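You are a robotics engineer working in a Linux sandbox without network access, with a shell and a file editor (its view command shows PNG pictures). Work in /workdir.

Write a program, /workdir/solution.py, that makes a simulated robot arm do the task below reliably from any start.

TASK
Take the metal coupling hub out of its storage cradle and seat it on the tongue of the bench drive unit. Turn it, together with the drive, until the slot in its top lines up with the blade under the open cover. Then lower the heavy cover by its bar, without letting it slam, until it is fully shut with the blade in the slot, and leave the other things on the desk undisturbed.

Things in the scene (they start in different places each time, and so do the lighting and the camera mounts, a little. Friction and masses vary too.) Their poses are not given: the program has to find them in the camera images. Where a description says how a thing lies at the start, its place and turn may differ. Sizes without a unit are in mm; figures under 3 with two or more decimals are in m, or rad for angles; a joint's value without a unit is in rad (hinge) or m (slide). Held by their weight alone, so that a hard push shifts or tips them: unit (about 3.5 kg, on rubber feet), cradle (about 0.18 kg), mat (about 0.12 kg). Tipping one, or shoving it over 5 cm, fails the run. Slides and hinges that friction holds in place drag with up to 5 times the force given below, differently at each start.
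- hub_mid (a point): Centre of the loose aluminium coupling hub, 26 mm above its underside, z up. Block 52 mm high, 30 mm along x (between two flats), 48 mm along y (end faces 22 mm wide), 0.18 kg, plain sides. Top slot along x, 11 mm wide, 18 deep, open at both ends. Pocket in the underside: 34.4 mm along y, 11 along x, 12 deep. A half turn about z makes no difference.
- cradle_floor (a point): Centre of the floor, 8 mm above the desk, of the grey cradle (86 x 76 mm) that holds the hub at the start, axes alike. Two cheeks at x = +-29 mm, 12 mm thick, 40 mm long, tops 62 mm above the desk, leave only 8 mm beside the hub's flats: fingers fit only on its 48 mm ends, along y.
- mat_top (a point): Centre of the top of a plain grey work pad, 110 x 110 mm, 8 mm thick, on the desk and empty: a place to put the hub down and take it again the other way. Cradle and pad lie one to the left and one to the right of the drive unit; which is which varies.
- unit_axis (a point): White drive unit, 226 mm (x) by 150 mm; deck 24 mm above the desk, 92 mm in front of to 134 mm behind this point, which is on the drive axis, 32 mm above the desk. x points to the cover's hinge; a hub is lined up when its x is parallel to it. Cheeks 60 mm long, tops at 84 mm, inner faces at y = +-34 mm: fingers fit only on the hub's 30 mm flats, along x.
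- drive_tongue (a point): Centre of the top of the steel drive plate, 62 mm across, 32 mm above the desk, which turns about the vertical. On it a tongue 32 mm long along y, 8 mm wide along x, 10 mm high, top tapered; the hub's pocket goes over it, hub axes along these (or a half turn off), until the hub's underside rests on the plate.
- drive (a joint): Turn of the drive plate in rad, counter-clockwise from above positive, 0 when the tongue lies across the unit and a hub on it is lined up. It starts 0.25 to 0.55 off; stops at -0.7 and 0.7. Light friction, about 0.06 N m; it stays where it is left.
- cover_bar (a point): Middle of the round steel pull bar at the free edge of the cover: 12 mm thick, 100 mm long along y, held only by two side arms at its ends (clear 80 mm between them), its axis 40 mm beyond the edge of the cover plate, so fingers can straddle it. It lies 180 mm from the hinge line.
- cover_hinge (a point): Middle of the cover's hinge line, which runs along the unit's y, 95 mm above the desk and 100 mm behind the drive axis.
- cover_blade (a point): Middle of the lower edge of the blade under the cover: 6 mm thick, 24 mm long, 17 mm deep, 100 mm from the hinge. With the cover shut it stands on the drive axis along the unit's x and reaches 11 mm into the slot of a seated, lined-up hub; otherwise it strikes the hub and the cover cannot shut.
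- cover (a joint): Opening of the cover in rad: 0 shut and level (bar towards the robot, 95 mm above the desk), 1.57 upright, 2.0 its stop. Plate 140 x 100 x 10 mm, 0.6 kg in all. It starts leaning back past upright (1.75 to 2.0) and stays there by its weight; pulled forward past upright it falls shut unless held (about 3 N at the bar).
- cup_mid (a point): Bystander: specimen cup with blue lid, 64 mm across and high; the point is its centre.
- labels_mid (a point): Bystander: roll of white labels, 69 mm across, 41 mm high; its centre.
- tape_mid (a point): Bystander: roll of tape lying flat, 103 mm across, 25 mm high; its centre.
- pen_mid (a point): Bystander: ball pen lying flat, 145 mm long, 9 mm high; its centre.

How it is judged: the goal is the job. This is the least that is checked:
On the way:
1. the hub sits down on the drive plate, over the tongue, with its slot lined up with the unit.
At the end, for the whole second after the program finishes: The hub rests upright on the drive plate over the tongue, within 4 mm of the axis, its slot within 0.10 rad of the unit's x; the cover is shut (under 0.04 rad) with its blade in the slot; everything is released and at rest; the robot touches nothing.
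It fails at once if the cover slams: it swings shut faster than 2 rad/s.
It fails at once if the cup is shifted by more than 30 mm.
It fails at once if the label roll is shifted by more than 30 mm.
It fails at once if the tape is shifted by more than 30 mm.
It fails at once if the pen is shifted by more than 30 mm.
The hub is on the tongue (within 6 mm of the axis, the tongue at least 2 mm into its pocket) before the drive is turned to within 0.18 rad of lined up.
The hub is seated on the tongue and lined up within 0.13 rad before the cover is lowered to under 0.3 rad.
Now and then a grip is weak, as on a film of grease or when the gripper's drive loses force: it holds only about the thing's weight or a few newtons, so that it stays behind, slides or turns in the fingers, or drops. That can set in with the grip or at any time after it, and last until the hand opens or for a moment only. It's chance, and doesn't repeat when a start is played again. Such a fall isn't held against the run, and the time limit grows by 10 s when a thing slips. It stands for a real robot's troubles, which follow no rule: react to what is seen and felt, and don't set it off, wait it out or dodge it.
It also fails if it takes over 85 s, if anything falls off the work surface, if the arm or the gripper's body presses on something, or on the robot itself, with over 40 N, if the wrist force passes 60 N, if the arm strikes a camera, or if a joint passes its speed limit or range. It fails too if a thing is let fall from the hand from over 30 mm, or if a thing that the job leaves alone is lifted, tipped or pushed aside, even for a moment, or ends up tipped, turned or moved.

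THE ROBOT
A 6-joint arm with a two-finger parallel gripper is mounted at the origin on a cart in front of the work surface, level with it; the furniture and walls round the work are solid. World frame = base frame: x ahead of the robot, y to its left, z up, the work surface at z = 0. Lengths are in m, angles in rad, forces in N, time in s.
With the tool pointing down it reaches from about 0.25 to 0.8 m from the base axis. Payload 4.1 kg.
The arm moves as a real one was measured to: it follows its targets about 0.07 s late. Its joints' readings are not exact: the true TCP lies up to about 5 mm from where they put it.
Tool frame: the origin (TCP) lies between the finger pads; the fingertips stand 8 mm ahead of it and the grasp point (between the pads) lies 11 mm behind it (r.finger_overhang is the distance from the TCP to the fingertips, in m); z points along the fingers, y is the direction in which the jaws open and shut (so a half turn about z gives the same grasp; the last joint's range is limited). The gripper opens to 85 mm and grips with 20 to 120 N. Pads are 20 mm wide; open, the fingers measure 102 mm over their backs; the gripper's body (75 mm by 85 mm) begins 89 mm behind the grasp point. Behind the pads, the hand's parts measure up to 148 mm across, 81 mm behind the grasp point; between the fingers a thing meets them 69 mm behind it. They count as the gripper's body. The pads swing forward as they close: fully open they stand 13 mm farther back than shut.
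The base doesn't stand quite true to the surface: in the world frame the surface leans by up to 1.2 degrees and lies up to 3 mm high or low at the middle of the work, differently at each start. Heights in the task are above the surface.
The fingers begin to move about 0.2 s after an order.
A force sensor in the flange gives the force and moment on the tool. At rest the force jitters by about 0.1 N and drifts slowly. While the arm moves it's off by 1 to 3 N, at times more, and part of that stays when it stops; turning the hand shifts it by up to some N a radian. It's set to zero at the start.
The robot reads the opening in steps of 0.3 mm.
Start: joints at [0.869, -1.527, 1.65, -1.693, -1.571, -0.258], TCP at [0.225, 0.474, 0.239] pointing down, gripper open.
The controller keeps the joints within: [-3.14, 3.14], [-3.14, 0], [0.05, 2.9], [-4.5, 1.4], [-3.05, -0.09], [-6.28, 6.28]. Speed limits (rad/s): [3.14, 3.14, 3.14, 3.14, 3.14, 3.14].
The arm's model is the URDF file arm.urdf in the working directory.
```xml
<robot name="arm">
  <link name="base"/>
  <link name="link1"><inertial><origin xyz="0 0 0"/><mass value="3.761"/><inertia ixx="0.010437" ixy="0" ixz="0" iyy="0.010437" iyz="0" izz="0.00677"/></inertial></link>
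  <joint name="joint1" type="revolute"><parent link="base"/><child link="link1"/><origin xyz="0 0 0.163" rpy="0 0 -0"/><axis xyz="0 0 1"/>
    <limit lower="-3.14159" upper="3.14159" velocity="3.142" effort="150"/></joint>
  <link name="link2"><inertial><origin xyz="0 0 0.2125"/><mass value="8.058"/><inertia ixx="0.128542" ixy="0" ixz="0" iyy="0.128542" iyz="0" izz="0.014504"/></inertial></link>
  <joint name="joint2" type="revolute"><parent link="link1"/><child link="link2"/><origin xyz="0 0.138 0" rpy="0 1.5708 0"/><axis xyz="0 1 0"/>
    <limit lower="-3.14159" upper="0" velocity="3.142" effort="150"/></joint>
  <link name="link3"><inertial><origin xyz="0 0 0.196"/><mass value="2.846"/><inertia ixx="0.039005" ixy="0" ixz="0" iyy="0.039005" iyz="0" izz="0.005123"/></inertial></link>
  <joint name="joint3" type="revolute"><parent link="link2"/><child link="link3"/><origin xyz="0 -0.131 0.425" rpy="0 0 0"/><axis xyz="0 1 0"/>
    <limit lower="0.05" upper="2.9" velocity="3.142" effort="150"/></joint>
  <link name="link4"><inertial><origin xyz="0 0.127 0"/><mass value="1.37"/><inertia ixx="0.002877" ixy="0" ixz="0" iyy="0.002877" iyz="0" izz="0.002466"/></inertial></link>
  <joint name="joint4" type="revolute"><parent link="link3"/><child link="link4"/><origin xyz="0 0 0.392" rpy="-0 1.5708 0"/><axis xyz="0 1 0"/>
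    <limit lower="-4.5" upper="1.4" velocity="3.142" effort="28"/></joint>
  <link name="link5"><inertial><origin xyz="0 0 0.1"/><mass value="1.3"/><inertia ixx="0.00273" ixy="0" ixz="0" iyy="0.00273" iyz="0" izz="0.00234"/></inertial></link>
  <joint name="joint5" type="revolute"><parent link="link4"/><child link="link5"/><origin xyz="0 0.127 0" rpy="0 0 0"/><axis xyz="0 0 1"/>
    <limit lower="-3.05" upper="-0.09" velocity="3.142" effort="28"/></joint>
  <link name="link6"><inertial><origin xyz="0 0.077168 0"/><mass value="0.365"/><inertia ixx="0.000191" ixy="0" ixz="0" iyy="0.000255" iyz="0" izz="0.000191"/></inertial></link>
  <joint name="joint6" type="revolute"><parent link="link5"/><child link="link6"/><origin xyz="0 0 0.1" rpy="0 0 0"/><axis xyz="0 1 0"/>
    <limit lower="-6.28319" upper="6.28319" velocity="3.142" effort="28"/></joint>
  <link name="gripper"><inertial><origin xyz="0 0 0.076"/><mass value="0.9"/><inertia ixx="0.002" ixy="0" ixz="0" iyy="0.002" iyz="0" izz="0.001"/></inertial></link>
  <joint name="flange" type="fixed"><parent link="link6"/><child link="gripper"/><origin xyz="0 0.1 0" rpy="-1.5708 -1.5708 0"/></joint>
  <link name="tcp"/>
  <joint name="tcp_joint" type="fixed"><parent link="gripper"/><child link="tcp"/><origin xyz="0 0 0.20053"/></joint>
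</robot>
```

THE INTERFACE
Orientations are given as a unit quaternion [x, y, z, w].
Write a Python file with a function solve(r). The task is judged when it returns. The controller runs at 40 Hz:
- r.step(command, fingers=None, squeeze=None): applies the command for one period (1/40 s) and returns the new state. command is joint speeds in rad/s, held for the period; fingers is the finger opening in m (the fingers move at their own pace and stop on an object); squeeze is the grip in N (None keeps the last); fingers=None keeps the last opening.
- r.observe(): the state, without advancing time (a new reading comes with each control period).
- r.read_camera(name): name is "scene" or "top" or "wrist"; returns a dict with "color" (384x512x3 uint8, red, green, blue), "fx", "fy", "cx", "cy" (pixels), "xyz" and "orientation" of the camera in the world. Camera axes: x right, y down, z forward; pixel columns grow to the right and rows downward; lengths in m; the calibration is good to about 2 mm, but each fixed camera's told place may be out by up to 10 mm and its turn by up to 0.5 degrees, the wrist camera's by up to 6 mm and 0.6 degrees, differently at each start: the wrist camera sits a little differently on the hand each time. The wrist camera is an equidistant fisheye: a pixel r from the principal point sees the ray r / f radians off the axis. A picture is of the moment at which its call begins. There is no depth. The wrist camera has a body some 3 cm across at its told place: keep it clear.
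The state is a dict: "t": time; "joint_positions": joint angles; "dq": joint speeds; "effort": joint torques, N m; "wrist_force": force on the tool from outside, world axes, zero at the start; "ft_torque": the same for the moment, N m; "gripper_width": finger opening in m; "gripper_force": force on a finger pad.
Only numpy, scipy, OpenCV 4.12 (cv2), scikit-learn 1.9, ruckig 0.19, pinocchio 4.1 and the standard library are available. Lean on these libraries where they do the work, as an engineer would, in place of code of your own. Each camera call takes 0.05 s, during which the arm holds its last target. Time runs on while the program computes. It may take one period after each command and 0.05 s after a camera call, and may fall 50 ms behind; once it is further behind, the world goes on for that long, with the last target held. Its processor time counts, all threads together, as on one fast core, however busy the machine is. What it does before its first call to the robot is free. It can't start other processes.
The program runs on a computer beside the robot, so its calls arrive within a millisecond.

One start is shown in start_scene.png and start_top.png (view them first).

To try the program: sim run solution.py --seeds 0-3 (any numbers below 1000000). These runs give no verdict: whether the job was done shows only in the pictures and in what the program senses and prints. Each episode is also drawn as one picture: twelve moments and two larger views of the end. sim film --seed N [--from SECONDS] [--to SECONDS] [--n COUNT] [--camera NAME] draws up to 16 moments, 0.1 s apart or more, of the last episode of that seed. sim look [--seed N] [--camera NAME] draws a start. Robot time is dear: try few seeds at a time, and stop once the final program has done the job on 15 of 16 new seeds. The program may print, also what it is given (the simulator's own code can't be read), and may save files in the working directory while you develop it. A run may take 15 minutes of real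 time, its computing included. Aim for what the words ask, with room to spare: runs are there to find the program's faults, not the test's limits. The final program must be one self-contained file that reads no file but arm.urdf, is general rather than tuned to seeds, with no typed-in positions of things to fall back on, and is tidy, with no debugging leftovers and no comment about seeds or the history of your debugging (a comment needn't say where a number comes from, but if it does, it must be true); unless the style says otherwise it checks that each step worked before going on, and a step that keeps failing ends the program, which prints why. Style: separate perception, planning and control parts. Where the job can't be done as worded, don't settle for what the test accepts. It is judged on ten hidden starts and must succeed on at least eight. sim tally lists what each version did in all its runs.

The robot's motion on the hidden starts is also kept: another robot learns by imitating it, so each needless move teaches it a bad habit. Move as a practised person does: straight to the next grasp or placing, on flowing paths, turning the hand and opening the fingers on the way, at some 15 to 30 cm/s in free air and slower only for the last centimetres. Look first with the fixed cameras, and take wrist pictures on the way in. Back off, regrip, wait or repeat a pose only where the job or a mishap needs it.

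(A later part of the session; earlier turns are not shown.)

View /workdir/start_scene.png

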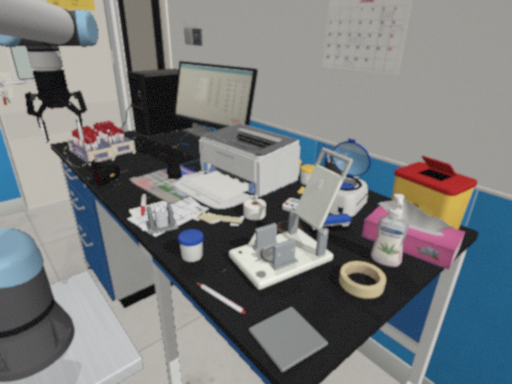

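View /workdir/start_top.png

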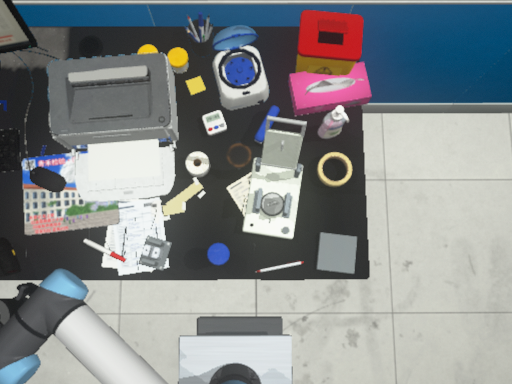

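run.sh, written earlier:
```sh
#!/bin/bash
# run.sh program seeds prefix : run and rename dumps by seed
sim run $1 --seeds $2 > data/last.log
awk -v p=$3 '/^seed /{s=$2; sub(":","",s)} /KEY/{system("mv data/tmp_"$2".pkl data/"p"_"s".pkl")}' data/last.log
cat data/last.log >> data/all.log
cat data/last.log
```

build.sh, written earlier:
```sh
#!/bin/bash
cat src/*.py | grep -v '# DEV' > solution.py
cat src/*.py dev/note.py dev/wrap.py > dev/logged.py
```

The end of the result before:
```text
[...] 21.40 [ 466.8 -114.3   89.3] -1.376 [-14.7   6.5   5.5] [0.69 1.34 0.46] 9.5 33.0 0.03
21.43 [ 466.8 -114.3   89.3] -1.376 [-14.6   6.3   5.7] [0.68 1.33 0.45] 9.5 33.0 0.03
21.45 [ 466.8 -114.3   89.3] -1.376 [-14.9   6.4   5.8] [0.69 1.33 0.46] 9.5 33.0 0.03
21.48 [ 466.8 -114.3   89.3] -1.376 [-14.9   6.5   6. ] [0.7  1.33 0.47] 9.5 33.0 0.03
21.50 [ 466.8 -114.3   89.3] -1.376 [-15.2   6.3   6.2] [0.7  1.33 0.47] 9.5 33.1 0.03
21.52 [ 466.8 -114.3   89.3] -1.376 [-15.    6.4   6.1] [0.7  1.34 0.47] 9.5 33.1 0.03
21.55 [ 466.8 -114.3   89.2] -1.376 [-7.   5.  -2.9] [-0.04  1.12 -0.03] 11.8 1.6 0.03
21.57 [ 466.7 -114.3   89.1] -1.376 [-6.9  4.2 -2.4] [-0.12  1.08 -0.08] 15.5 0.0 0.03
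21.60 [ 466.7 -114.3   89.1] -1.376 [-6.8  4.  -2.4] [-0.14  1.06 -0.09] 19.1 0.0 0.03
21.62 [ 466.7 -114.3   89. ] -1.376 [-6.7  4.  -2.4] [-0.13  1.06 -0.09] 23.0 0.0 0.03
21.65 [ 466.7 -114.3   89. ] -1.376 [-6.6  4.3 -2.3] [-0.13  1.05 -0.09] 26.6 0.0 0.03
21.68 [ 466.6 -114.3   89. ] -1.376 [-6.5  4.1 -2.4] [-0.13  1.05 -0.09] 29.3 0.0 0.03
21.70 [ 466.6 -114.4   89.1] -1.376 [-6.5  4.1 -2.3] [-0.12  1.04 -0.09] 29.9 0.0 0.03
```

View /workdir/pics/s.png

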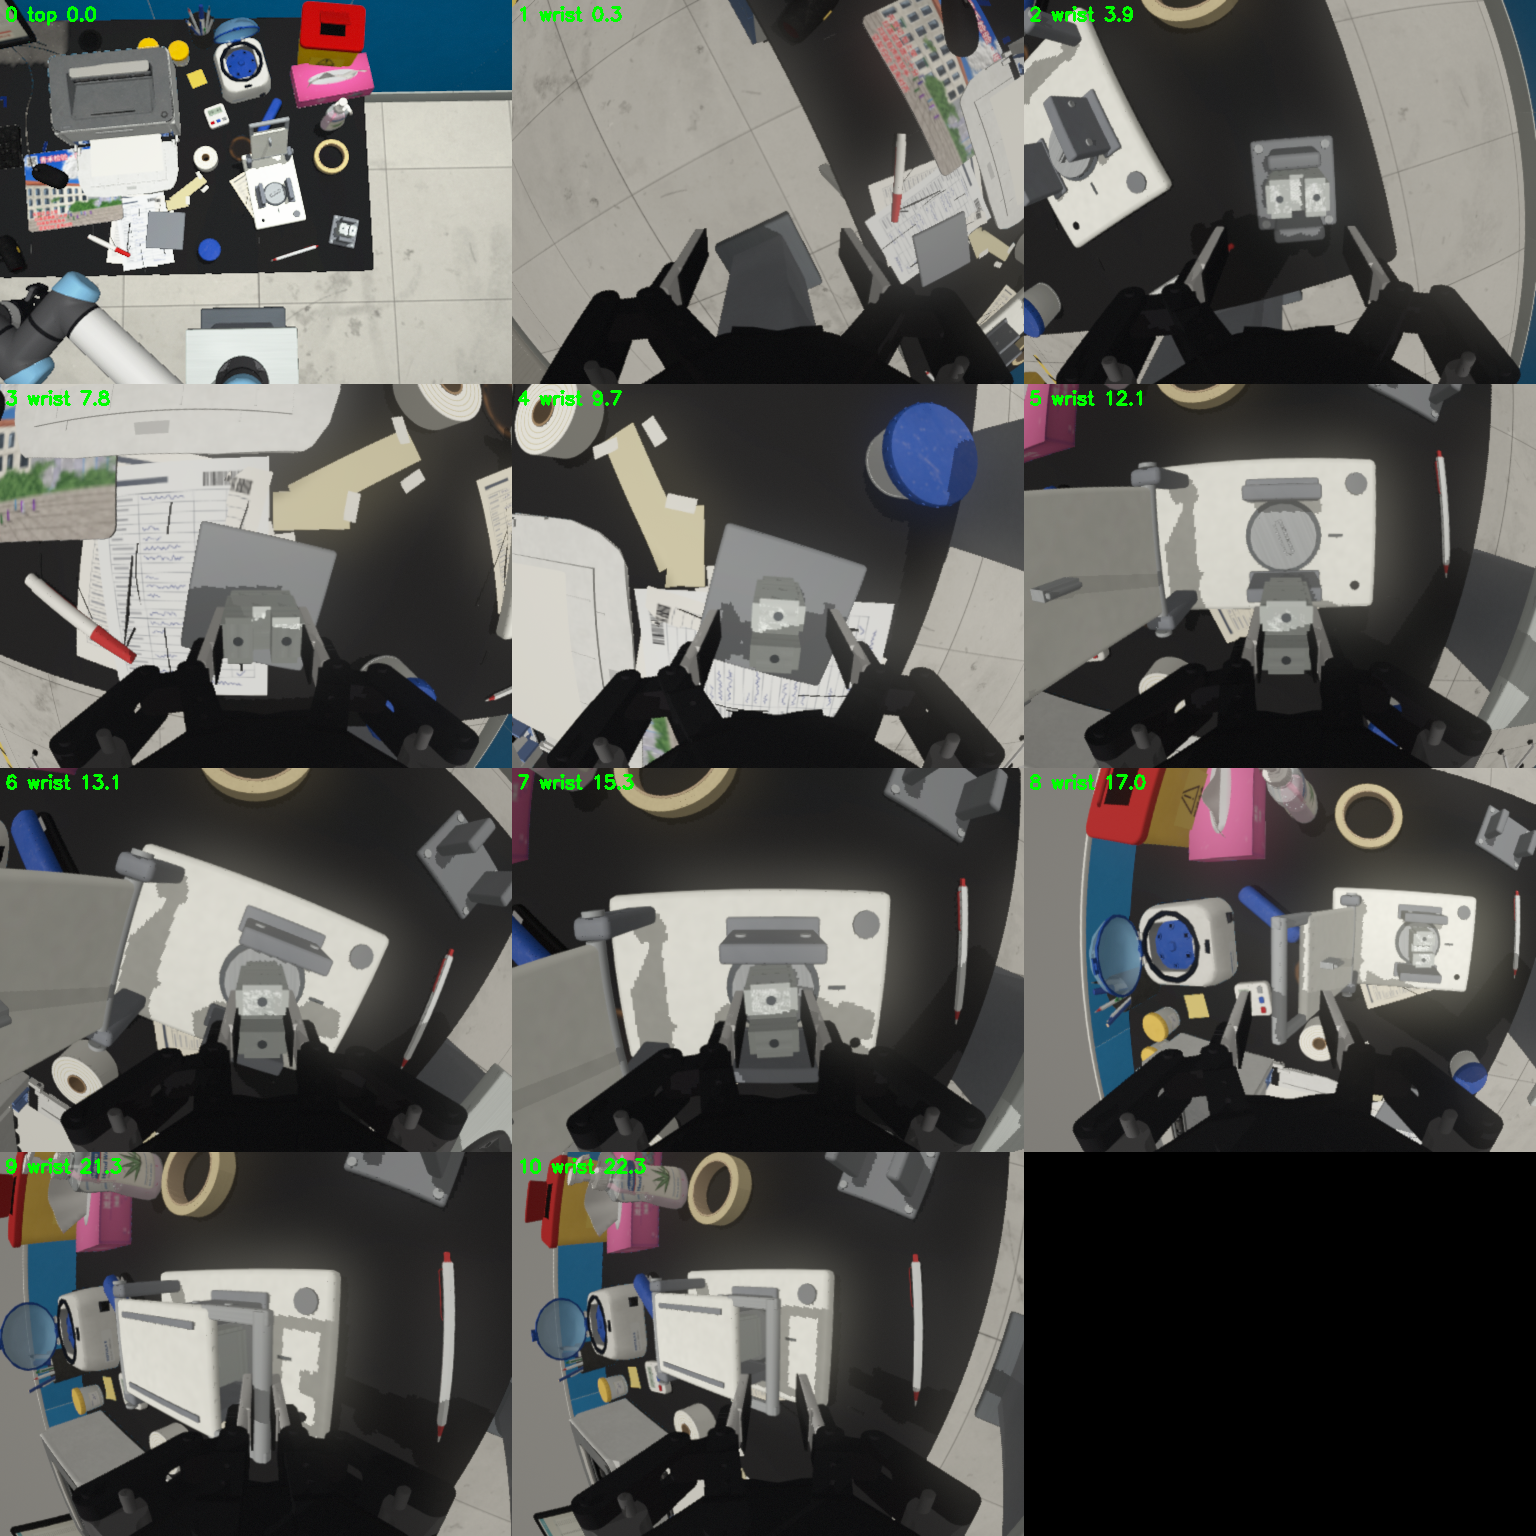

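```bash
cd /workdir; cat > dev/t2.py <<'E'
exec(open('src/0_head.py').read()+open('src/1_perception.py').read()+open('src/2_planning.py').read()+open('dev/note.py').read())
import sys,pickle,time
K=Kinematics();ims=[]
_n=note
def over(w,sh,items,c,half=70):
    u=w.project(c[None])[0].astype(int);o=u-half;sc=400/(2*half)
    im=cv2.resize(cv2.getRectSubPix(sh['color'][...,::-1].copy(),(2*half,2*half),tuple((u-.5).tolist())),(400,400),interpolation=cv2.INTER_CUBIC)
    for s,p in items:
        for q in w.project(placed(w.visible_edges(s,p),p)[:,:3]): cv2.circle(im,tuple(np.round((q-o+.5)*sc-.5).astype(int).tolist()),1,(0,0,255),-1)
    ims.append(im)
DOTS=Shape([disc(0,s*14,52,2.7,20,False) for s in(1,-1)])
for s in (1,11):
    P=pickle.load(open(f'data/run_{s}.pkl','rb'))['pics'];note=lambda*a:0
    u,c,m=find_layout(View(P[0][1],told_pose(P[0][1])))
    M=calibrate_mount(P[1][1],K.forward(P[1][2]['joint_positions']).inverse()*told_pose(P[1][1]))
    for i in range(2,8):
        n,sh,st=P[i];T=K.forward(st['joint_positions']);w=View(sh,T*M,True,[(hand_shape(st['gripper_width']),T)])
        g=c if i==2 else T*turn('x',np.pi)*shift(z=-.025)*turn('z',0 if i==3 else np.pi/2)
        h=locate(w,HUB,g,.03 if i==2 else .006,.1);d=refine(w,DOTS,h.pose,ON_DESK*[1,1,3,.1,.1,1])
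        S,g=(FULL_CRADLE,c) if i==2 else (MAT,m) if i<5 else (UNIT,u)
        b=locate(w,S,g,.03,.1,[] if i==2 else [(HUB,h.pose)]);top=shift(z=.052)
        _n(s,i,'base z',b.pose.translation[2]*1e3,'hub',h.score,b.pose.inverse()*h.pose,'dots',b.pose.actInv(d.pose.translation)[2]*1e3,'in tool',(T.inverse()*h.pose*top).translation*1e3,(T.inverse()*d.pose*top).translation*1e3)
        over(w,sh,[(HUB,h.pose),(S,b.pose)],h.pose.act(HUB_MIDDLE),60 if i!=4 else 100)
cv2.imwrite('pics/s.png',np.vstack([np.hstack(ims[i:i+4]) for i in range(0,12,4)]))
E
python3 dev/t2.py;python3 dev/tr.py data/run_11.pkl 4 12.5 13.9
```

View /workdir/pics/s.png

```text
0.00 1.0 2.0 base z 11.048 hub 0.981 <[ 1.2 -2.5  2.9] mm [-49.  -6. -11.] mrad> dots 2.125 in tool [18.115  9.562 33.515] [17.901  9.628 34.312]
0.00 1.0 3.0 base z 8.347 hub 0.775 <[ 1.8 -4.3 20.2] mm [  6. -11. 234.] mrad> dots 20.159 in tool [ -1.075  -0.159 -25.482] [ -1.075  -0.159 -25.482]
0.00 1.0 4.0 base z 8.896 hub 0.917 <[ 3.  -4.6  3.9] mm [ 13.   1. 227.] mrad> dots 8.191 in tool [  0.582   1.103 -25.422] [  2.273   1.018 -29.721]
0.00 1.0 5.0 base z 34.015 hub 0.96 <[-0.2 45.5 66.9] mm [  4.  -4. -28.] mrad> dots 72.996 in tool [ -0.179  -0.16  -25.617] [  2.253  -0.282 -31.697]
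0.00 1.0 6.0 base z 34.622 hub 1.0 <[ 0.6 -0.1 19.8] mm [ -1.   8. 381.] mrad> dots 24.746 in tool [  0.075   0.046 -26.198] [  1.978  -0.07  -31.151]
0.00 1.0 7.0 base z 34.489 hub 0.842 <[1.4 1.8 1.1] mm [45. -4. 44.] mrad> dots 8.027 in tool [  0.559  -1.327 -25.942] [  3.324  -1.321 -32.887]
0.00 11.0 2.0 base z 4.594 hub 1.0 <[-0.7 -1.4  1.5] mm [-28.  20.  13.] mrad> dots -0.151 in tool [ 12.674 -12.937  41.439] [ 12.193 -12.988  43.064]
0.00 11.0 3.0 base z 5.233 hub 0.833 <[ 0.5  3.6 26.3] mm [-52.   4.  60.] mrad> dots 26.279 in tool [ -0.179   0.103 -28.391] [ -0.179   0.103 -28.391]
0.00 11.0 4.0 base z 5.663 hub 0.983 <[0.6 5.8 4. ] mm [   13.   -18. -3101.] mrad> dots 6.215 in tool [  0.907  -0.415 -28.352] [  1.762  -0.459 -30.537]
0.00 11.0 5.0 base z 31.641 hub 1.0 <[  1.1 -44.9  68.8] mm [  31.   -7. 3123.] mrad> dots 72.614 in tool [ -0.362  -0.139 -25.323] [  1.161  -0.287 -29.131]
0.00 11.0 6.0 base z 31.047 hub 0.98 <[ 0.1 -0.8 20.5] mm [    0.    17. -2739.] mrad> dots 23.591 in tool [ -0.271  -0.037 -25.552] [  0.97   -0.178 -28.636]
0.00 11.0 7.0 base z 31.458 hub 0.845 <[0.9 1.2 3.1] mm [   11.    -1. -3089.] mrad> dots 6.511 in tool [  0.349   0.831 -27.084] [  1.723   0.727 -30.534]
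12.50 [534.6 -21.7  62.1] 1.805 [ 0.6 -0.2 -1.1] [ 0.    0.03 -0.  ] 27.0 59.3 0.0
12.60 [534.6 -21.7  60. ] 1.805 [ 1.2 -0.4 -1. ] [ 0.01  0.03 -0.02] 27.0 59.3 0.0
12.70 [535.2 -21.9  59.3] 1.805 [-1.   0.3 10.3] [ 0.11  0.81 -0.03] 27.0 60.3 0.0
12.80 [534.9 -21.8  59.5] 1.803 [ 1.6 -0.5  1. ] [-0.11 -0.11  0.  ] 27.0 59.4 0.0
12.90 [534.9 -21.8  59.5] 1.782 [ 0.7 -0.3  2. ] [-0.15 -0.04  0.01] 27.0 59.4 0.0
13.00 [534.9 -21.8  59.5] 1.727 [ 0.2 -0.6  3. ] [-0.2   0.1   0.02] 27.0 59.4 0.0
13.10 [534.8 -21.9  59.5] 1.651 [-1.7 -2.   4.8] [-0.45  0.78  0.12] 27.0 59.6 0.0
13.20 [534.8 -21.9  59.5] 1.571 [-1.3 -1.6  3. ] [-0.45  0.66  0.12] 27.0 59.5 0.0
13.30 [534.8 -21.9  59.5] 1.493 [-1.1 -1.6  3. ] [-0.43  0.56  0.11] 27.0 59.4 0.0
13.40 [534.8 -21.9  59.5] 1.432 [-0.5 -0.9  2. ] [-0.42  0.48  0.11] 27.0 59.4 0.0
13.50 [534.8 -21.9  59.5] 1.405 [-0.7 -1.6  2.8] [-0.41  0.47  0.11] 27.0 59.4 0.0
13.60 [534.8 -21.9  59.5] 1.400 [-1.2 -1.3  2.1] [-0.4   0.46  0.1 ] 27.0 59.4 0.046
13.70 [534.8 -21.9  59.5] 1.399 [-1.  -1.5  2.1] [-0.39  0.45  0.1 ] 27.0 59.4 0.046
13.80 [534.8 -21.7  59.4] 1.399 [0.  0.  0.3] [0.   0.03 0.  ] 36.8 0.0 0.046
```

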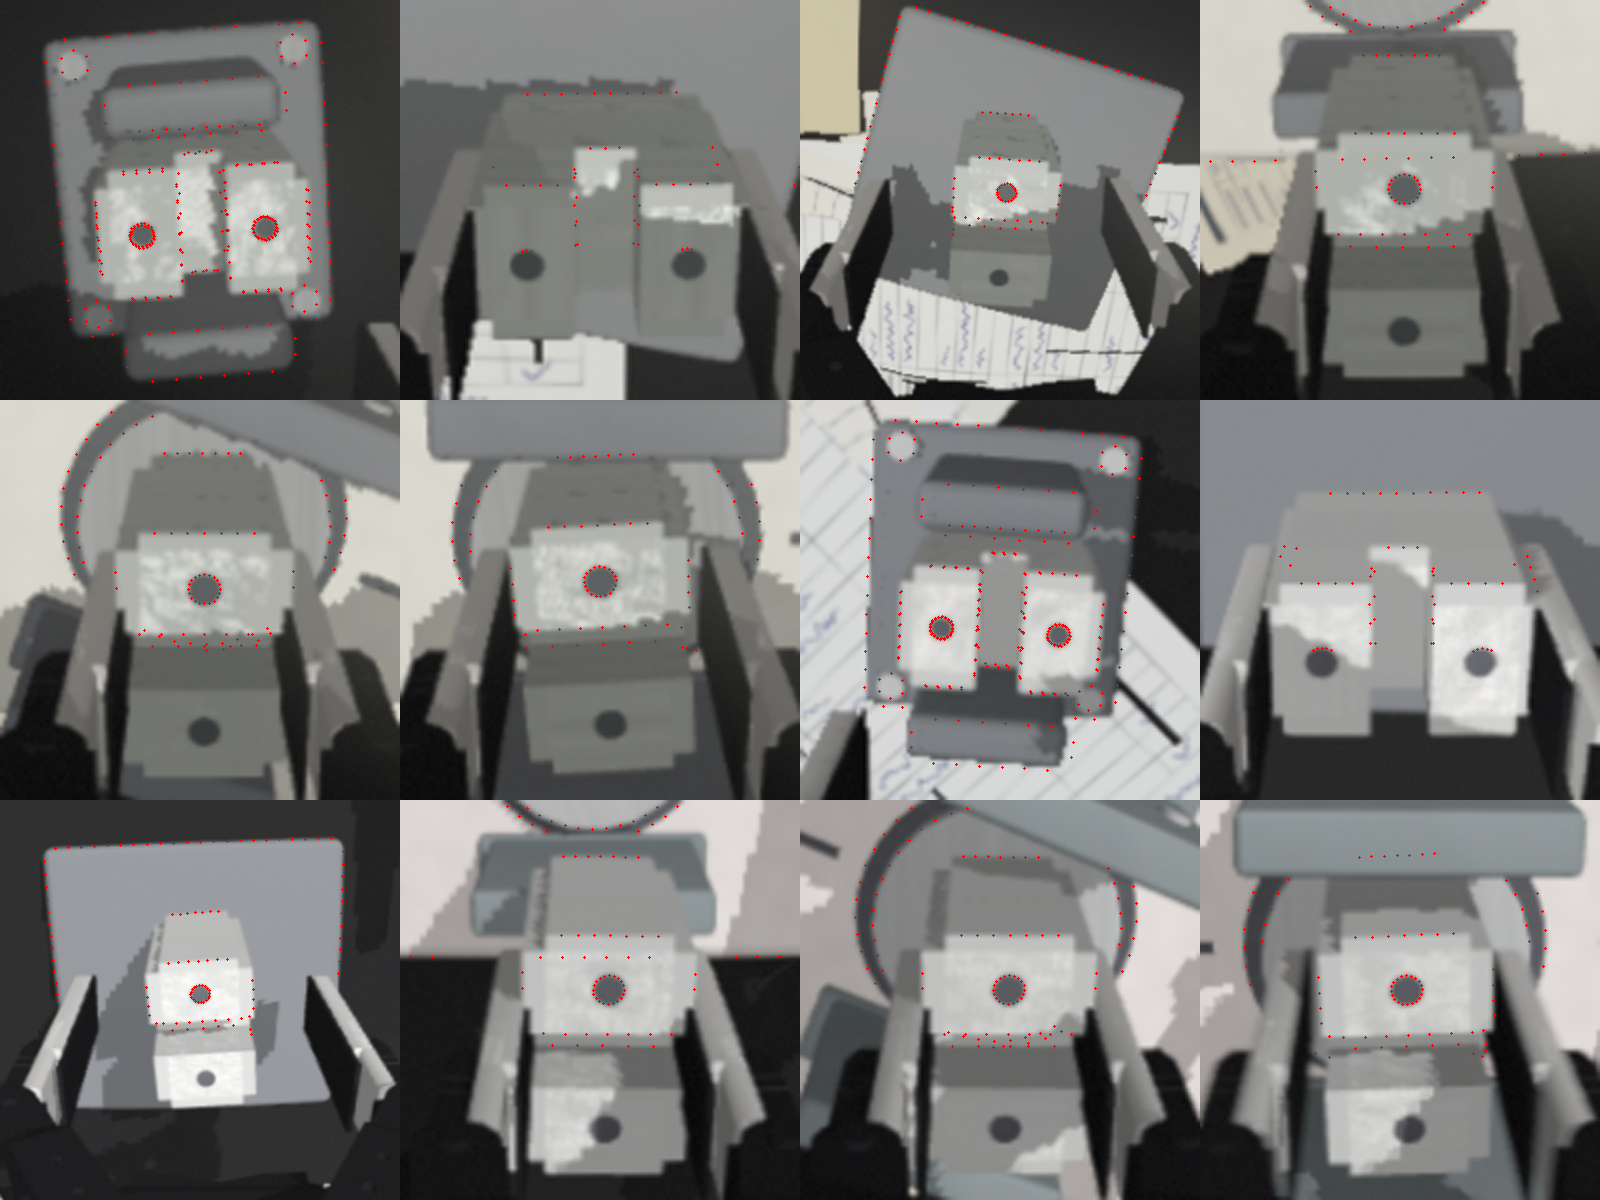

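```bash
cd /workdir; python3 - <<'E'
p='src/1_perception.py';s=open(p).read()
s=s.replace("[(-38, 38, -43, 43, -200, -100)]","[(-14, 14, -43, 43, -200, -100), (-38, 38, -43, 43, -200, -135)]")
s=s.replace("(-19, 19, s * 15, s * 74, -110, tip - 60)","(-19, 19, s * max(gap / 2, 15), s * 74, -110, tip - 60)")
s=s.replace('''        # On a log scale an edge is about as strong in shadow as in full light.
        self.tone = np.log(cv2.cvtColor(shot["color"].astype(np.float32), cv2.COLOR_RGB2GRAY) + 40)
''','''        self.grey = cv2.cvtColor(shot["color"].astype(np.float32), cv2.COLOR_RGB2GRAY) + 40
''').replace("self.tone","self.grey")
s=s.replace('''columns along x, rows along y."""''','''columns along x, rows along y.
        It is on a log scale, on which an edge is about as strong in shadow as in light."""''')
s=s.replace("return self.sample(self.project(points))","return np.log(np.maximum(self.sample(self.project(points)), 1))")
s=s.replace("np.exp(self.sample(pixels[:, None] + offsets[:, None] * normals[:, None]))","self.sample(pixels[:, None] + offsets[:, None] * normals[:, None])")
s=s.replace("rectangle(-55, 55, -55, 55, 0, 5)","rectangle(-55, 55, -55, 55, -3, 5)").replace("rectangle(-43, 43, -38, 38, 0, 6)","rectangle(-43, 43, -38, 38, -2.5, 6)").replace("-20, 20, 54, 6)","-20, 20, 51.5, 6)")
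open(p,'w').write(s)
E
python3 dev/t2.py
```

```text
0.00 1.0 2.0 base z 14.06 hub 0.981 <[ 1.1 -2.2  0.1] mm [-42. -18. -10.] mrad> dots -1.087 in tool [18.275  9.547 33.289] [17.944  9.635 34.504]
0.00 1.0 3.0 base z 7.976 hub 0.892 <[ 2.9 -8.5 23.3] mm [ 19.  -0. 224.] mrad> dots 24.516 in tool [  0.059  -0.004 -28.203] [  0.648   0.011 -29.469]
0.00 1.0 4.0 base z 7.967 hub 0.945 <[ 4.  -5.   4.4] mm [ 11.   3. 229.] mrad> dots 4.461 in tool [  0.567   1.175 -25.021] [  0.514   1.176 -25.037]
0.00 1.0 5.0 base z 34.004 hub 0.977 <[-0.4 45.5 66.9] mm [  3.  -2. -22.] mrad> dots 67.696 in tool [ -0.043  -0.025 -25.687] [  0.244  -0.041 -26.439]
0.00 1.0 6.0 base z 34.738 hub 0.953 <[ 0.7  0.1 19.4] mm [ -6.   5. 375.] mrad> dots 20.394 in tool [  0.054  -0.018 -25.899] [  0.384  -0.023 -26.903]
0.00 1.0 7.0 base z 34.582 hub 0.934 <[ 0.5  1.9 -0.3] mm [34.  9. 67.] mrad> dots 0.51 in tool [  0.216  -0.976 -24.586] [  0.547  -0.968 -25.446]
0.00 11.0 2.0 base z 5.707 hub 0.991 <[-0.7 -1.3  0.4] mm [-25.  17.  13.] mrad> dots -0.925 in tool [ 12.702 -12.961  41.379] [ 12.313 -12.996  42.71 ]
0.00 11.0 3.0 base z 7.998 hub 0.877 <[ 0.6  5.3 23.7] mm [-35.   1.  54.] mrad> dots 23.52 in tool [ -0.131  -0.1   -28.603] [ -0.315  -0.11  -28.433]
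0.00 11.0 4.0 base z 8.01 hub 0.991 <[3.2 6.  1.7] mm [   21.   -19. -3101.] mrad> dots 1.353 in tool [  0.942  -0.45  -28.376] [  0.738  -0.43  -28.005]
0.00 11.0 5.0 base z 31.628 hub 1.0 <[  1.4 -44.9  68.7] mm [  21.   -5. 3128.] mrad> dots 69.403 in tool [ -0.382  -0.063 -25.197] [ -0.117  -0.11  -25.885]
0.00 11.0 6.0 base z 31.108 hub 0.977 <[ 0.2 -0.8 20. ] mm [    1.    13. -2742.] mrad> dots 21.004 in tool [ -0.384  -0.096 -25.127] [ -0.015  -0.129 -26.12 ]
0.00 11.0 7.0 base z 31.787 hub 0.896 <[0.4 1.  1.7] mm [   -3.     7. -3108.] mrad> dots 2.019 in tool [ -0.014   0.63  -26.087] [  0.051   0.701 -26.368]
```

```bash
cd /workdir; python3 - <<'E'
p='src/1_perception.py';s=open(p).read()
s=s.replace("(-55, 55, -55, 55, -8, 0)","(-55, 55, -55, 55, -8, -3)").replace("(-43, 43, -38, 38, -8, 0)","(-43, 43, -38, 38, -8, -2.5)").replace("-20, 20, 0, 54)]","-20, 20, 0, 51.5)]")
s=s.replace('''FROM_AFAR =''','''STANDING = np.array([5 * MM, 5 * MM, 1 * MM, 0.003, 0.003, 0.1])
IN_HAND = np.array([3 * MM, 3 * MM, 3 * MM, 0.01, 0.01, 0.05])
FROM_AFAR =''')
s=s.replace("def locate(view, shape, guess, span, swing, screens=()):","def locate(view, shape, guess, span, swing, screens=(), spread=ON_DESK):").replace("rough.pose, ON_DESK, screens","rough.pose, spread, screens")
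s=s.replace('''def find_drive_angle(''','''def find_held_hub(view, expected, hand, screens=()):
    """The hub between the fingers; it may have slid along them or turned between them."""
    match = refine(view, HUB, expected, IN_HAND, screens)
    if match.score < 0.8:
        middle = hand * shift(*hand.actInv(expected.act(HUB_MIDDLE)))
        guesses = [middle * shift(z=slide) * turn("y", roll) * middle.inverse() * expected
                   for slide in np.arange(-12, 31, 6) * MM for roll in (-0.3, -0.15, 0, 0.15, 0.3)]
        rough = ranked(search(view, HUB, guesses, 8 * MM, 1 * MM, screens))[:3]
        spread = IN_HAND * (1, 1, 1, 5, 5, 1)
        match = best([match] + [refine(view, HUB, m.pose, spread, screens) for m in rough])
    note("held", match.score, expected.inverse() * match.pose)  # DEV
    return match


def find_drive_angle(''')
s=s.replace('''def best(matches):
    return max(matches, key=lambda match: match.score)
''','''def ranked(matches):
    return sorted(matches, key=lambda match: -match.score)


def best(matches):
    return ranked(matches)[0]
''')
s=s.replace('''    score: float
''','''    score: float

    def sure(self, name, least=0.6):
        if self.score < least:
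            raise Mishap(f"the {name} is not seen where it should be")
        return self.pose
''')
open(p,'w').write(s)

p='src/2_planning.py';s=open(p).read()
s=s.replace('''def hub_grasp(''','''def level(pose):
    return shift(*pose.translation) * turn("z", yaw_of(pose))


def hub_grasp(''')
s=s.replace('''self.camera_side * np.pi / 2) * shift(z=BAR_DEPTH)
''','''self.camera_side * np.pi / 2) * shift(z=BAR_DEPTH)

    def approach(self, opening):
        """Waypoints up the front of the open cover and over its bar."""
        above = self.grasp(opening) * shift(z=-45 * MM)
        return [shift(*self.unit.rotation @ (-65 * MM, 0, 5 * MM)) * above, above]
''')
open(p,'w').write(s)

p='src/3_control.py';s=open(p).read()
s=s.replace('''        length = max(length, 1e-3 * speed)
''','''        self.length = length = max(length, 1e-3 * speed)
''')
s=s.replace('''        return self.time >= self.trajectory.duration
''','''        return self.time >= self.trajectory.duration

    @property
    def remaining(self):
        return (1 - self.share) * self.length
''')
s=s.replace('''        self.length = max(np.linalg.norm(self.offset),
                          np.linalg.norm(self.rotation) * speed / turn_speed)
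        super().__init__(self.length, speed, min(1.0, 5 * speed))

    @property
    def remaining(self):
        return (1 - self.share) * self.length
''','''        turning = np.linalg.norm(self.rotation) * speed / turn_speed
        super().__init__(max(np.linalg.norm(self.offset), turning), speed, min(1.0, 5 * speed))
''')
s=s.replace('''        self.force = np.array(self.state["wrist_force"])
''','''        self.force = self.unloaded = np.array(self.state["wrist_force"])
''')
s=s.replace('''    def step(self, pace''','''    @property
    def felt(self):
        """The force that has come on since the hand last moved freely."""
        return self.force - self.unloaded

    def step(self, pace''')
s=s[:s.index("    def move(self")]+'''    def run_on(self, blend=0.0):
        """Carry on until the goal is nearer than blend; the arm may then still be moving."""
        while self.strokes and max(stroke.remaining for stroke in self.strokes) >= blend:
            self.tick()

    def move(self, goal, speed=TRAVEL_SPEED, blend=0.0):
        self.start(goal, speed)
        self.run_on(blend)

    def follow(self, waypoints, blend):
        for waypoint in waypoints[:-1]:
            self.move(waypoint, blend=55 * MM)
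        self.move(waypoints[-1], blend=blend)

    def give_way(self, force, gain=0.3 * MM):
        """Shift the goal along a force, by gain (m/s per N) beyond the sensor's error."""
        size = np.linalg.norm(force)
        if size > 2.0:
            speed = min(gain * (size - 2.0), TOUCH_SPEED)
            self.goal = shift(*force / size * speed * PERIOD) * self.goal

    def touch_down(self, depth, force):
        """Sink by up to depth, giving way sideways; say if something bore up with this force."""
        self.unloaded = self.force
        self.start(shift(z=-depth) * self.goal, TOUCH_SPEED)
        while self.strokes:
            self.tick()
            if self.felt[2] > force:
                self.stop_here()
                return True
            self.give_way(self.felt * (1, 1, 0), 0.6 * MM)
        return False

    def twist(self, frame, angle):
        """Turn about the frame's z axis, giving way to whatever guides the held thing."""
        self.start(frame * turn("z", angle) * frame.inverse() * self.goal, NEAR_SPEED, 0.9)
        while self.strokes:
            self.tick()
            self.give_way(self.felt)

    def swing(self, arc, start, end, creep=0.0):
        """Lead the cover from one opening to another and slowly on by creep, giving way
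        across its path. Stops if the cover is held up; returns the opening reached."""
        sense = np.sign(end - start)
        fast = Progress(abs(end - start) * BAR_REACH, SWING_SPEED, 0.4)
        slow = Progress(creep * BAR_REACH, 0.6 * TOUCH_SPEED, 0.1)
        opening, usual = start, None
        while not (fast.done and slow.done):
            fast.advance(PERIOD)
            if fast.remaining < 3 * MM:
                slow.advance(PERIOD)
            before = arc.grasp(opening)
            opening = start + (end - start) * fast.share + sense * creep * slow.share
            after = arc.grasp(opening)
            self.goal = shift(*self.goal.translation - before.translation) * after
            self.tick()
            onward = sense * arc.bar(opening).rotation[:, 2]
            drag = -self.felt @ onward
            usual = drag if usual is None else 0.95 * usual + 0.05 * drag
            if round(self.state["t"] * 40) % 16 == 0: note("arc", opening, arc.bar(opening).rotation.T @ self.felt, (self.goal.translation - after.translation) * 1e3, self.opening * 1e3, self.state["gripper_force"])  # DEV
            if drag - usual > (4.0 if slow.time > 0 else 12.0):
                self.stop_here()
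                break
            self.give_way(self.felt + drag * onward)
        return opening

    def grip(self, width, squeeze):
        """Shut the fingers on something of the given width, giving way to its push."""
        self.fingers, self.squeeze = 0.0, squeeze
        openings = []
        for period in range(60):
            self.tick()
            if period < FINGER_DELAY:
                self.unloaded = self.force
            self.give_way(self.felt)
            openings.append(self.opening)
            if period > FINGER_DELAY + 4 and np.ptp(openings[-3:]) < 0.4 * MM:
                break
        note("grip", self.opening * 1e3, self.state["gripper_force"], self.felt)  # DEV
        if not -6 * MM < self.opening - width < 3 * MM:     # the pads yield a little
            raise Mishap(f"the fingers stopped at {self.opening / MM:.0f} mm, not {width / MM:.0f}")
        self.held_width = self.opening

    def release(self, opening):
        """Open the fingers; return as soon as they are clear of what they held."""
        clear = min(opening - 1 * MM, self.opening + 7 * MM)
        self.fingers, self.held_width = opening, None
        for _ in range(40):
            if self.opening >= clear:
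                break
            self.tick()


'''
s=s.replace("TOUCH_SPEED = 0.02\n","TOUCH_SPEED = 0.02\nSWING_SPEED = 0.16                  # at the bar: 0.9 rad/s\n").replace("PERIOD = 1 / 40\n","PERIOD = 1 / 40\nFINGER_DELAY = 8                    # periods\n")
open(p,'w').write(s)
E
cat > src/4_job.py <<'E'
# ======================================================================================
# The job
# ======================================================================================

HUB_SQUEEZE = 80.0
BAR_SQUEEZE = 30.0
ATTEMPTS = 5


class Job:
    def __init__(self, robot):
        self.robot, self.kinematics = robot, Kinematics()
        self.arm = Arm(robot, self.kinematics)

        shot = robot.read_camera("top")
        self.top_view = View(shot, told_pose(shot))
        self.unit, self.cradle, self.mat = find_layout(self.top_view)
        self.cover_opening, _ = find_cover_angle(self.top_view, self.unit, 1.7, 2.05)

        shot = robot.read_camera("wrist")
        self.told_mount = self.arm.pose.inverse() * told_pose(shot)
        self.mount = calibrate_mount(shot, self.told_mount)

        self.hub = self.cradle          # in the world, when last seen lying
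        self.held = None                # in the tool frame, while it is held
        # The camera leads on the way from the mat to the unit, so it sees the tongue first.
        self.camera_side = -np.sign(self.unit.actInv(self.mat.translation)[1])
        self.seating_yaw = yaw_of(self.unit) + self.camera_side * np.pi / 2

    def look(self):
        """A wrist picture, and the hand's pose at that moment."""
        fingers = hand_shape(self.arm.opening + 2 * MM)
        shot = self.robot.read_camera("wrist")
        hand = told_pose(shot) * self.told_mount.inverse()
        return View(shot, hand * self.mount, fisheye=True, screens=[(fingers, hand)]), hand

    def look_with_hub(self):
        """A wrist picture that also measures how the hub sits in the hand."""
        view, hand = self.look()
        hub = find_held_hub(view, hand * self.held, hand, [(UNIT, self.unit)]).sure("hub")
        self.held = hand.inverse() * hub
        view.screens.append((HUB, hub))
        return view, hub

    def grip_hub(self, grasp, across):
        self.arm.move(grasp, NEAR_SPEED, 8 * MM)
        self.arm.grip(HUB_SIZE[across], HUB_SQUEEZE)
        self.held = grasp.inverse() * self.hub

    def carry(self, goal, blend):
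        """Lift the hub and bring it over to the goal."""
        arm = self.arm
        arm.move(at_height(arm.goal, goal.translation[2]), blend=45 * MM)
        arm.follow(route(self.unit, arm.goal, goal), blend)

    def take_from_cradle(self):
        arm = self.arm
        arm.fingers = 72 * MM
        grasp = hub_grasp(self.hub, ENDS, yaw_of(self.unit))
        arm.follow(route(self.unit, arm.goal, shift(z=100 * MM) * grasp), 60 * MM)
        arm.move(shift(z=60 * MM) * grasp, NEAR_SPEED, 4 * MM)
        view, _ = self.look()
        cradle = locate(view, FULL_CRADLE, self.cradle, 35 * MM, 0.2).sure("cradle", 0.5)
        # The top camera is out by about the same for everything on the desk.
        error = shift(*(cradle.translation - self.cradle.translation)[:2])
        self.cradle, self.unit, self.mat = level(cradle), error * self.unit, error * self.mat
        arm.tick()
        hub = locate(view, HUB, self.cradle, 8 * MM, 0.1, [(CRADLE, cradle)], STANDING)
        self.hub = level(hub.sure("hub"))
        self.grip_hub(hub_grasp(self.hub, ENDS, yaw_of(grasp)), ENDS)

    def put_on_mat(self):
        arm = self.arm
        yaw = yaw_of(arm.goal * self.held) - yaw_of(arm.goal) + yaw_of(self.unit)
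        put = shift(*self.mat.translation) * turn("z", yaw) * self.held.inverse()
        self.carry(shift(z=CARRY_HEIGHT - REST_HEIGHT) * put, 50 * MM)
        arm.move(shift(z=35 * MM) * put, blend=4 * MM)
        view, _ = self.look_with_hub()
        self.mat = locate(view, MAT, self.mat, 20 * MM, 0.05).sure("mat")
        gap = self.mat.actInv((arm.goal * self.held).translation)[2]
        arm.move(shift(z=6 * MM - gap) * arm.goal, NEAR_SPEED, 2 * MM)
        if not arm.touch_down(16 * MM, 3.5):
            raise Mishap("the hub did not meet the mat")
        self.hub, self.held = level(arm.pose * self.held), None
        note("on mat", self.mat.inverse() * self.hub)  # DEV
        arm.release(70 * MM)

    def regrip(self):
        """Turn the open fingers round the standing hub, from its ends to its flats."""
        arm = self.arm
        arm.move(hub_grasp(self.hub, FLATS, self.seating_yaw), blend=35 * MM)
        arm.fingers = 50 * MM
        arm.run_on(3 * MM)
        view, _ = self.look()
        self.hub = level(locate(view, HUB, self.hub, 8 * MM, 0.1, spread=STANDING).sure("hub"))
        self.grip_hub(hub_grasp(self.hub, FLATS, self.seating_yaw), FLATS)

    def seat(self):
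        arm = self.arm
        short = self.unit * shift(0, -self.camera_side * 35 * MM, CARRY_HEIGHT - PLATE_HEIGHT)
        self.carry(hub_grasp(short, FLATS, self.seating_yaw), 0.5 * MM)
        view, _ = self.look_with_hub()
        self.unit = locate(view, UNIT, self.unit, 20 * MM, 0.05).sure("unit")
        arm.tick()
        tongue = self.unit * turn("z", find_drive_angle(view, self.unit))
        if (arm.goal * self.held).rotation[:, 0] @ tongue.rotation[:, 0] < 0:
            tongue = tongue * turn("z", np.pi)
        for height, blend in ((62 * MM, 12 * MM), (TONGUE_HEIGHT + 6 * MM, 1 * MM)):
            arm.move(tongue * shift(z=height) * self.held.inverse(), NEAR_SPEED, blend)
        view, _ = self.look_with_hub()
        self.unit = refine(view, UNIT, self.unit, ON_DESK).sure("unit")
        off = self.unit.actInv((arm.goal * self.held).translation)
        arm.start(shift(*self.unit.rotation @ (off * (-1, -1, 0))) * arm.goal, NEAR_SPEED)
        arm.touch_down(off[2] + 6 * MM, 7.0)
        note("seat", off * 1e3, self.unit.inverse() * arm.pose * self.held)  # DEV
        if abs(self.unit.actInv((arm.pose * self.held).translation)[2]) > 3.5 * MM:
            raise Mishap("the hub did not go over the tongue")

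    def line_up(self):
        arm = self.arm
        angle = fold(yaw_of(self.unit.inverse() * arm.pose * self.held))
        angle += 0.03 * np.sign(angle)      # the pads yield about this much
        for _ in range(3):
            arm.twist(self.unit, -angle)
            view, hub = self.look_with_hub()
            self.unit = refine(view, UNIT, self.unit, ON_DESK).sure("unit")
            angle = fold(yaw_of(self.unit.inverse() * hub))
            note("lined", self.unit.inverse() * hub, angle)  # DEV
            if abs(angle) < 0.03:
                break
        self.hub, self.held = hub, None
        arm.release(46 * MM)

    def shut_cover(self):
        arm = self.arm
        arc = CoverArc(self.unit, self.camera_side, self.kinematics, arm.joints)
        arm.move(shift(z=60 * MM) * arm.goal, blend=40 * MM)
        arm.fingers = 36 * MM
        arm.follow(arc.approach(self.cover_opening), 1 * MM)
        view, _ = self.look()
        self.cover_opening, _ = find_cover_angle(view, self.unit, 1.7, 2.05)
        arm.move(arc.grasp(self.cover_opening), NEAR_SPEED, 8 * MM)
        arm.grip(BAR_THICKNESS, BAR_SQUEEZE)
        self.cover_opening = arm.swing(arc, self.cover_opening, 0.04, creep=0.08)
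        note("SHUT", self.cover_opening, arc.last_lean)  # DEV
        arm.release(30 * MM)
        arm.move(shift(z=25 * MM) * arm.goal * shift(z=-45 * MM))
        view, _ = self.look()
        find_cover_angle(view, self.unit, -0.1, 0.4)

    def run(self):
        self.take_from_cradle()
        self.put_on_mat()
        self.regrip()
        self.seat()
        self.line_up()
        self.shut_cover()


def solve(r):
    job = Job(r)
    try:
        job.run()
    except (GiveUp, Mishap) as reason:
        note(f"Stopped: {reason}")
        job.look()
        if job.arm.held_width is None: job.arm.release(0.085)
        job.arm.move(at_height(job.arm.goal, max(.17, job.arm.goal.translation[2])))
        job.look(); r.read_camera("scene"); r.read_camera("top")
E
dev/build.sh; dev/run.sh dev/logged.py 12,16,14,9,6,13 run | grep -v -e ' arc ' -e KEY -e drawn
```

```text
seed 12: ran (23.8 s, 0.3 s of it while the program computed)
  peaks (forces smoothed over 0.04 s; joint_speed as a share of its limit): {'wrist_N': 15.96, 'joint_speed': 0.58}
  printed:
    0.00 layout 0.961 [0.292 0.611] [0.616 0.567]
    0.00 cover 1.975 0.806 0.735
    4.05 locate 0.714 0.94 <[ 5.9 -2.3  8.1] mm [  9. -31.  55.] mrad>
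    4.12 locate 0.749 0.911 <[-1.3 -0.3  0.6] mm [ 3. -2.  1.] mrad>
    5.05 grip 44.744 82.421 [-0.069 -0.452  8.354]
    8.15 held 0.847 <[ 0.5  0.1 -1.8] mm [  3. -20.  -6.] mrad>
    8.15 locate 0.823 0.947 <[-3.1  1.   0. ] mm [-0. -6.  9.] mrad>
    9.15 on mat <[ 3.9 -0.8  0.5] mm [  1.   6. 129.] mrad>
    10.60 locate 0.771 0.929 <[-0.7 -0.5  0.4] mm [  2. -16.   5.] mrad>
    11.07 grip 25.991 79.462 [-0.213  0.656  7.811]
    12.30 held 0.882 <[ 0.1 -0.3 -0.2] mm [ 1. -3. -0.] mrad>
    12.30 locate 0.872 0.941 <[0.1 0.3 1.2] mm [ -8. -24.  18.] mrad>
    12.38 drive 0.53 33.301 4.694 1.0
    13.38 held 0.906 <[-0.   0.1  0.1] mm [-0. -1.  1.] mrad>
    14.38 seat [ 0.733  0.518 15.529] <[-0.   0.1  1.5] mm [ -3.  -5. 532.] mrad>
    15.35 held 0.923 <[ 0.1 -0.4  0.5] mm [-4. -0.  1.] mrad>
    15.35 lined <[-0.4 -0.4  2.2] mm [ -3.   8. -26.] mrad> -0.026
    17.30 cover 2.015 0.58 0.418
    18.27 grip 9.541 32.546 [-2.23   0.466  1.072]
    21.48 SHUT 0.009 0.35
    22.45 cover 0.02 0.548 0.471
seed 16: ran (22.47 s, 0.47 s of it while the program computed)
  peaks (forces smoothed over 0.04 s; joint_speed as a share of its limit): {'wrist_N': 19.83, 'joint_speed': 0.57}
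  printed:
    0.00 layout 0.984 [0.285 0.602] [0.689 0.46 ]
    0.00 cover 2.01 0.845 0.762
    3.82 locate 0.594 0.866 <[ 9.9 -2.4  6.7] mm [-40.  15. -64.] mrad>
    3.89 locate 0.764 0.916 <[1.3 2.2 1.5] mm [0. 1. 4.] mrad>
    4.84 grip 44.415 82.063 [-0.852  0.586 10.11 ]
    7.22 held 0.918 <[-0.8 -0.6 -2.1] mm [-9. 11.  2.] mrad>
    7.22 locate 0.802 1.0 <[2.1 3.6 3.9] mm [-2. -5. 12.] mrad>
    8.19 on mat <[-2.8 -4.   0.5] mm [   1.    5. -243.] mrad>
    9.64 locate 0.716 0.897 <[-0.4  0.5  0.4] mm [ 1. -0.  2.] mrad>
    10.12 grip 25.991 79.539 [-1.236 -0.106  8.01 ]
    11.37 held 0.917 <[-0.   0.4 -1.2] mm [ 2. -0. -1.] mrad>
    11.37 locate 0.8 0.944 <[3.3 3.  4.7] mm [-10.  -1.  11.] mrad>
    11.44 drive 0.31 12.327 3.566 1.0
    12.34 held 0.905 <[ 0.1 -1.3  1.6] mm [-11.  -2.   0.] mrad>
    13.39 seat [ 1.335 -1.215 17.471] <[ 0.5 -0.4  2.6] mm [ -4.  -9. 305.] mrad>
    14.12 held 0.961 <[-0.2  0.9 -0.8] mm [9. 3. 1.] mrad>
    14.12 lined <[0.  0.  1.5] mm [ 21.  13. -28.] mrad> -0.028
    16.07 cover 2.02 0.556 0.417
    17.02 grip 9.541 32.545 [-3.325  0.185  1.754]
    20.14 SHUT 0.014 0.35
    21.12 cover 0.035 0.51 0.429
seed 14: ran (22.01 s, 0.38 s of it while the program computed)
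  peaks (forces smoothed over 0.04 s; joint_speed as a share of its limit): {'wrist_N': 16.64, 'joint_speed': 0.57}
  printed:
    0.00 layout 0.92 [0.531 0.279] [0.437 0.891]
    0.00 cover 2.015 0.837 0.82
    2.26 locate 0.703 0.902 <[ 7.1 -6.2  0.5] mm [  5. -19. -40.] mrad>
    2.33 locate 0.759 0.938 <[-0.5 -0.3  0.4] mm [  0.  -2. -17.] mrad>
    3.33 grip 44.744 81.508 [-0.931 -0.008 10.903]
    6.18 held 0.885 <[ 0.6 -0.7 -0.2] mm [-14. -16.  11.] mrad>
    6.18 locate 0.878 0.982 <[-2.7 -3.5  4.8] mm [-1. -2.  4.] mrad>
    7.13 on mat <[3.5 2.6 1. ] mm [ 1.  3. 58.] mrad>
    8.58 locate 0.745 0.925 <[-0.9  1.2 -0.2] mm [-12.  -2. -12.] mrad>
    9.06 grip 25.991 79.794 [-0.513  0.596  7.955]
    10.33 held 0.906 <[-0.1 -0.1 -0.8] mm [-13.   2.   2.] mrad>
    10.33 locate 0.703 0.888 <[-2.4 -3.2  3.2] mm [-15. -10.  10.] mrad>
    10.41 drive 0.44 22.941 2.869 0.997
    11.36 held 0.92 <[ 0.2 -0.2 -0.3] mm [-2. -3. -0.] mrad>
    12.41 seat [ 0.365 -0.578 14.834] <[0.  0.  0.1] mm [  3.   3. 438.] mrad>
    13.28 held 0.925 <[0.  0.2 0.4] mm [0. 0. 1.] mrad>
    13.28 lined <[-0.   0.7  1.2] mm [ -7.   5. -23.] mrad> -0.023
    15.23 cover 2.01 0.633 0.392
    16.18 grip 9.541 32.639 [1.768 0.375 1.876]
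    19.68 SHUT -0.013 0.65
    20.66 cover -0.005 0.475 0.432
seed 9: ran (22.1 s, 0.38 s of it while the program computed)
  peaks (forces smoothed over 0.04 s; joint_speed as a share of its limit): {'wrist_N': 16.02, 'joint_speed': 0.57}
  printed:
    0.00 layout 0.967 [0.501 0.285] [0.454 0.908]
    0.00 cover 2.015 0.869 0.719
    2.08 locate 0.609 0.889 <[-6.   2.4  1.1] mm [-35.   9.  88.] mrad>
    2.15 locate 0.825 0.991 <[0.7 1.6 0.3] mm [ -2.   0. -13.] mrad>
    3.12 grip 44.744 81.984 [-0.443  0.202  9.337]
    6.12 held 0.898 <[-0.2 -0.2  0.5] mm [-5. -2.  3.] mrad>
    6.12 locate 0.895 0.982 <[ 1.7 -3.3  4.5] mm [-0.  8. 15.] mrad>
    7.08 on mat <[-1.7  3.   1.3] mm [ -1.  -8. 306.] mrad>
    8.53 locate 0.729 0.896 <[-1.2  0.8 -0.4] mm [-7.  1.  2.] mrad>
    9.00 grip 25.991 79.789 [-0.17   0.532  7.869]
    10.57 held 0.919 <[ 0.1  0.2 -0.4] mm [-6. -2. -1.] mrad>
    10.57 locate 0.872 0.969 <[-0.5 -2.1  2.3] mm [-3.  5. 13.] mrad>
    10.65 drive 0.46 16.463 2.242 1.0
    11.60 held 0.921 <[-0.  -0.2 -0.3] mm [-1.  0. -0.] mrad>
    12.65 seat [ 0.099 -0.024 16.456] <[ 0.7 -0.1  1.8] mm [  1.  -6. 458.] mrad>
    13.55 held 0.89 <[-0.1  0.4  0.5] mm [3. 2. 1.] mrad>
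    13.55 lined <[0.3 0.3 1.9] mm [  2.   6. -25.] mrad> -0.025
    15.50 cover 2.015 0.659 0.381
    16.45 grip 9.541 32.523 [-1.509 -0.1    1.779]
    19.77 SHUT 0.0 0.45
    20.75 cover 0.005 0.466 0.455
seed 6: ran (14.41 s, 0.33 s of it while the program computed)
  peaks (forces smoothed over 0.04 s; joint_speed as a share of its limit): {'wrist_N': 15.1, 'joint_speed': 0.57}
  printed:
    0.00 layout 0.962 [0.582 0.282] [0.434 0.906]
    0.00 cover 2.025 0.852 0.674
    2.63 locate 0.669 0.841 <[-2.1  5.7  6. ] mm [-19.  29.  12.] mrad>
    2.71 locate 0.843 0.991 <[1.6 1.1 0.8] mm [  3.   4. -29.] mrad>
    3.66 grip 44.744 81.919 [-1.37  -0.94  10.278]
    5.98 held 0.857 <[-0.6 -0.1 -1.1] mm [-2. 16.  1.] mrad>
    5.98 locate 0.896 0.984 <[-0.3 -1.6  5.9] mm [4. 8. 7.] mrad>
    6.98 on mat <[-0.2  1.6 -0. ] mm [  -2.   -9. -541.] mrad>
    8.43 locate 0.76 0.906 <[-0.1  0.5  0. ] mm [-6.  2. -2.] mrad>
    8.91 grip 25.991 79.647 [-0.526  0.399  8.971]
    10.36 held 0.806 <[ 1.1 -0.2 -1.1] mm [ -6. -19.   5.] mrad>
    10.36 locate 0.857 0.975 <[ 1.8 -2.2  4.4] mm [-3. 10.  8.] mrad>
    10.43 drive 0.31 19.915 2.89 0.998
    11.36 held 0.878 <[ 0.9 -0.1 -0.3] mm [  1. -17.   5.] mrad>
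    12.11 seat [ 0.763 -0.315 15.202] <[ 0.2 -0.1  6.1] mm [  5. -11. 313.] mrad>
    12.11 Stopped: the hub did not go over the tongue
seed 13: ran (22.79 s, 0.34 s of it while the program computed)
  peaks (forces smoothed over 0.04 s; joint_speed as a share of its limit): {'wrist_N': 22.02, 'joint_speed': 0.57}
  printed:
    0.00 layout 0.956 [0.251 0.641] [0.774 0.397]
    0.00 cover 2.015 0.851 0.666
    3.69 locate 0.784 0.904 <[ 2.8 -8.1  3.2] mm [-24.  -4.  -9.] mrad>
    3.77 locate 0.786 0.949 <[0.1 1.3 0.7] mm [ 0. -0. -2.] mrad>
    4.74 grip 44.744 81.434 [-0.965  1.206 10.669]
    7.27 held 0.943 <[-0.9 -0.1 -1.3] mm [-1.  1. -4.] mrad>
    7.27 locate 0.827 0.983 <[-0.5  3.5  4.6] mm [-0.  0. 19.] mrad>
    8.22 on mat <[-0.3 -3.3  0.9] mm [   0.   -0. -417.] mrad>
    9.67 locate 0.7 0.938 <[ 0.  -0.4  0.3] mm [  3. -11.   3.] mrad>
    10.14 grip 25.991 79.371 [-1.341 -0.512  9.712]
    11.59 held 0.907 <[ 0.1 -0.  -0.7] mm [ 4.  0. -1.] mrad>
    11.59 locate 0.833 0.957 <[-0.2  2.6  2.1] mm [-2.  2. 15.] mrad>
    11.67 drive 0.28 13.76 2.722 0.995
    12.59 held 0.91 <[ 0.  -0.1 -0.2] mm [-4. -0. -3.] mrad>
    13.64 seat [ 0.491 -0.148 15.784] <[0.5 0.  1.1] mm [  2.  -3. 278.] mrad>
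    14.34 held 0.915 <[-0.   0.   0.2] mm [ 2. -1.  4.] mrad>
    14.34 lined <[ 0.4 -0.2  1.3] mm [  4.   4. -24.] mrad> -0.024
    16.29 cover 2.02 0.525 0.409
    17.24 grip 9.541 32.417 [-5.14   0.877  1.536]
    20.47 SHUT 0.007 0.55
    21.44 cover 0.02 0.516 0.484
6 run
```

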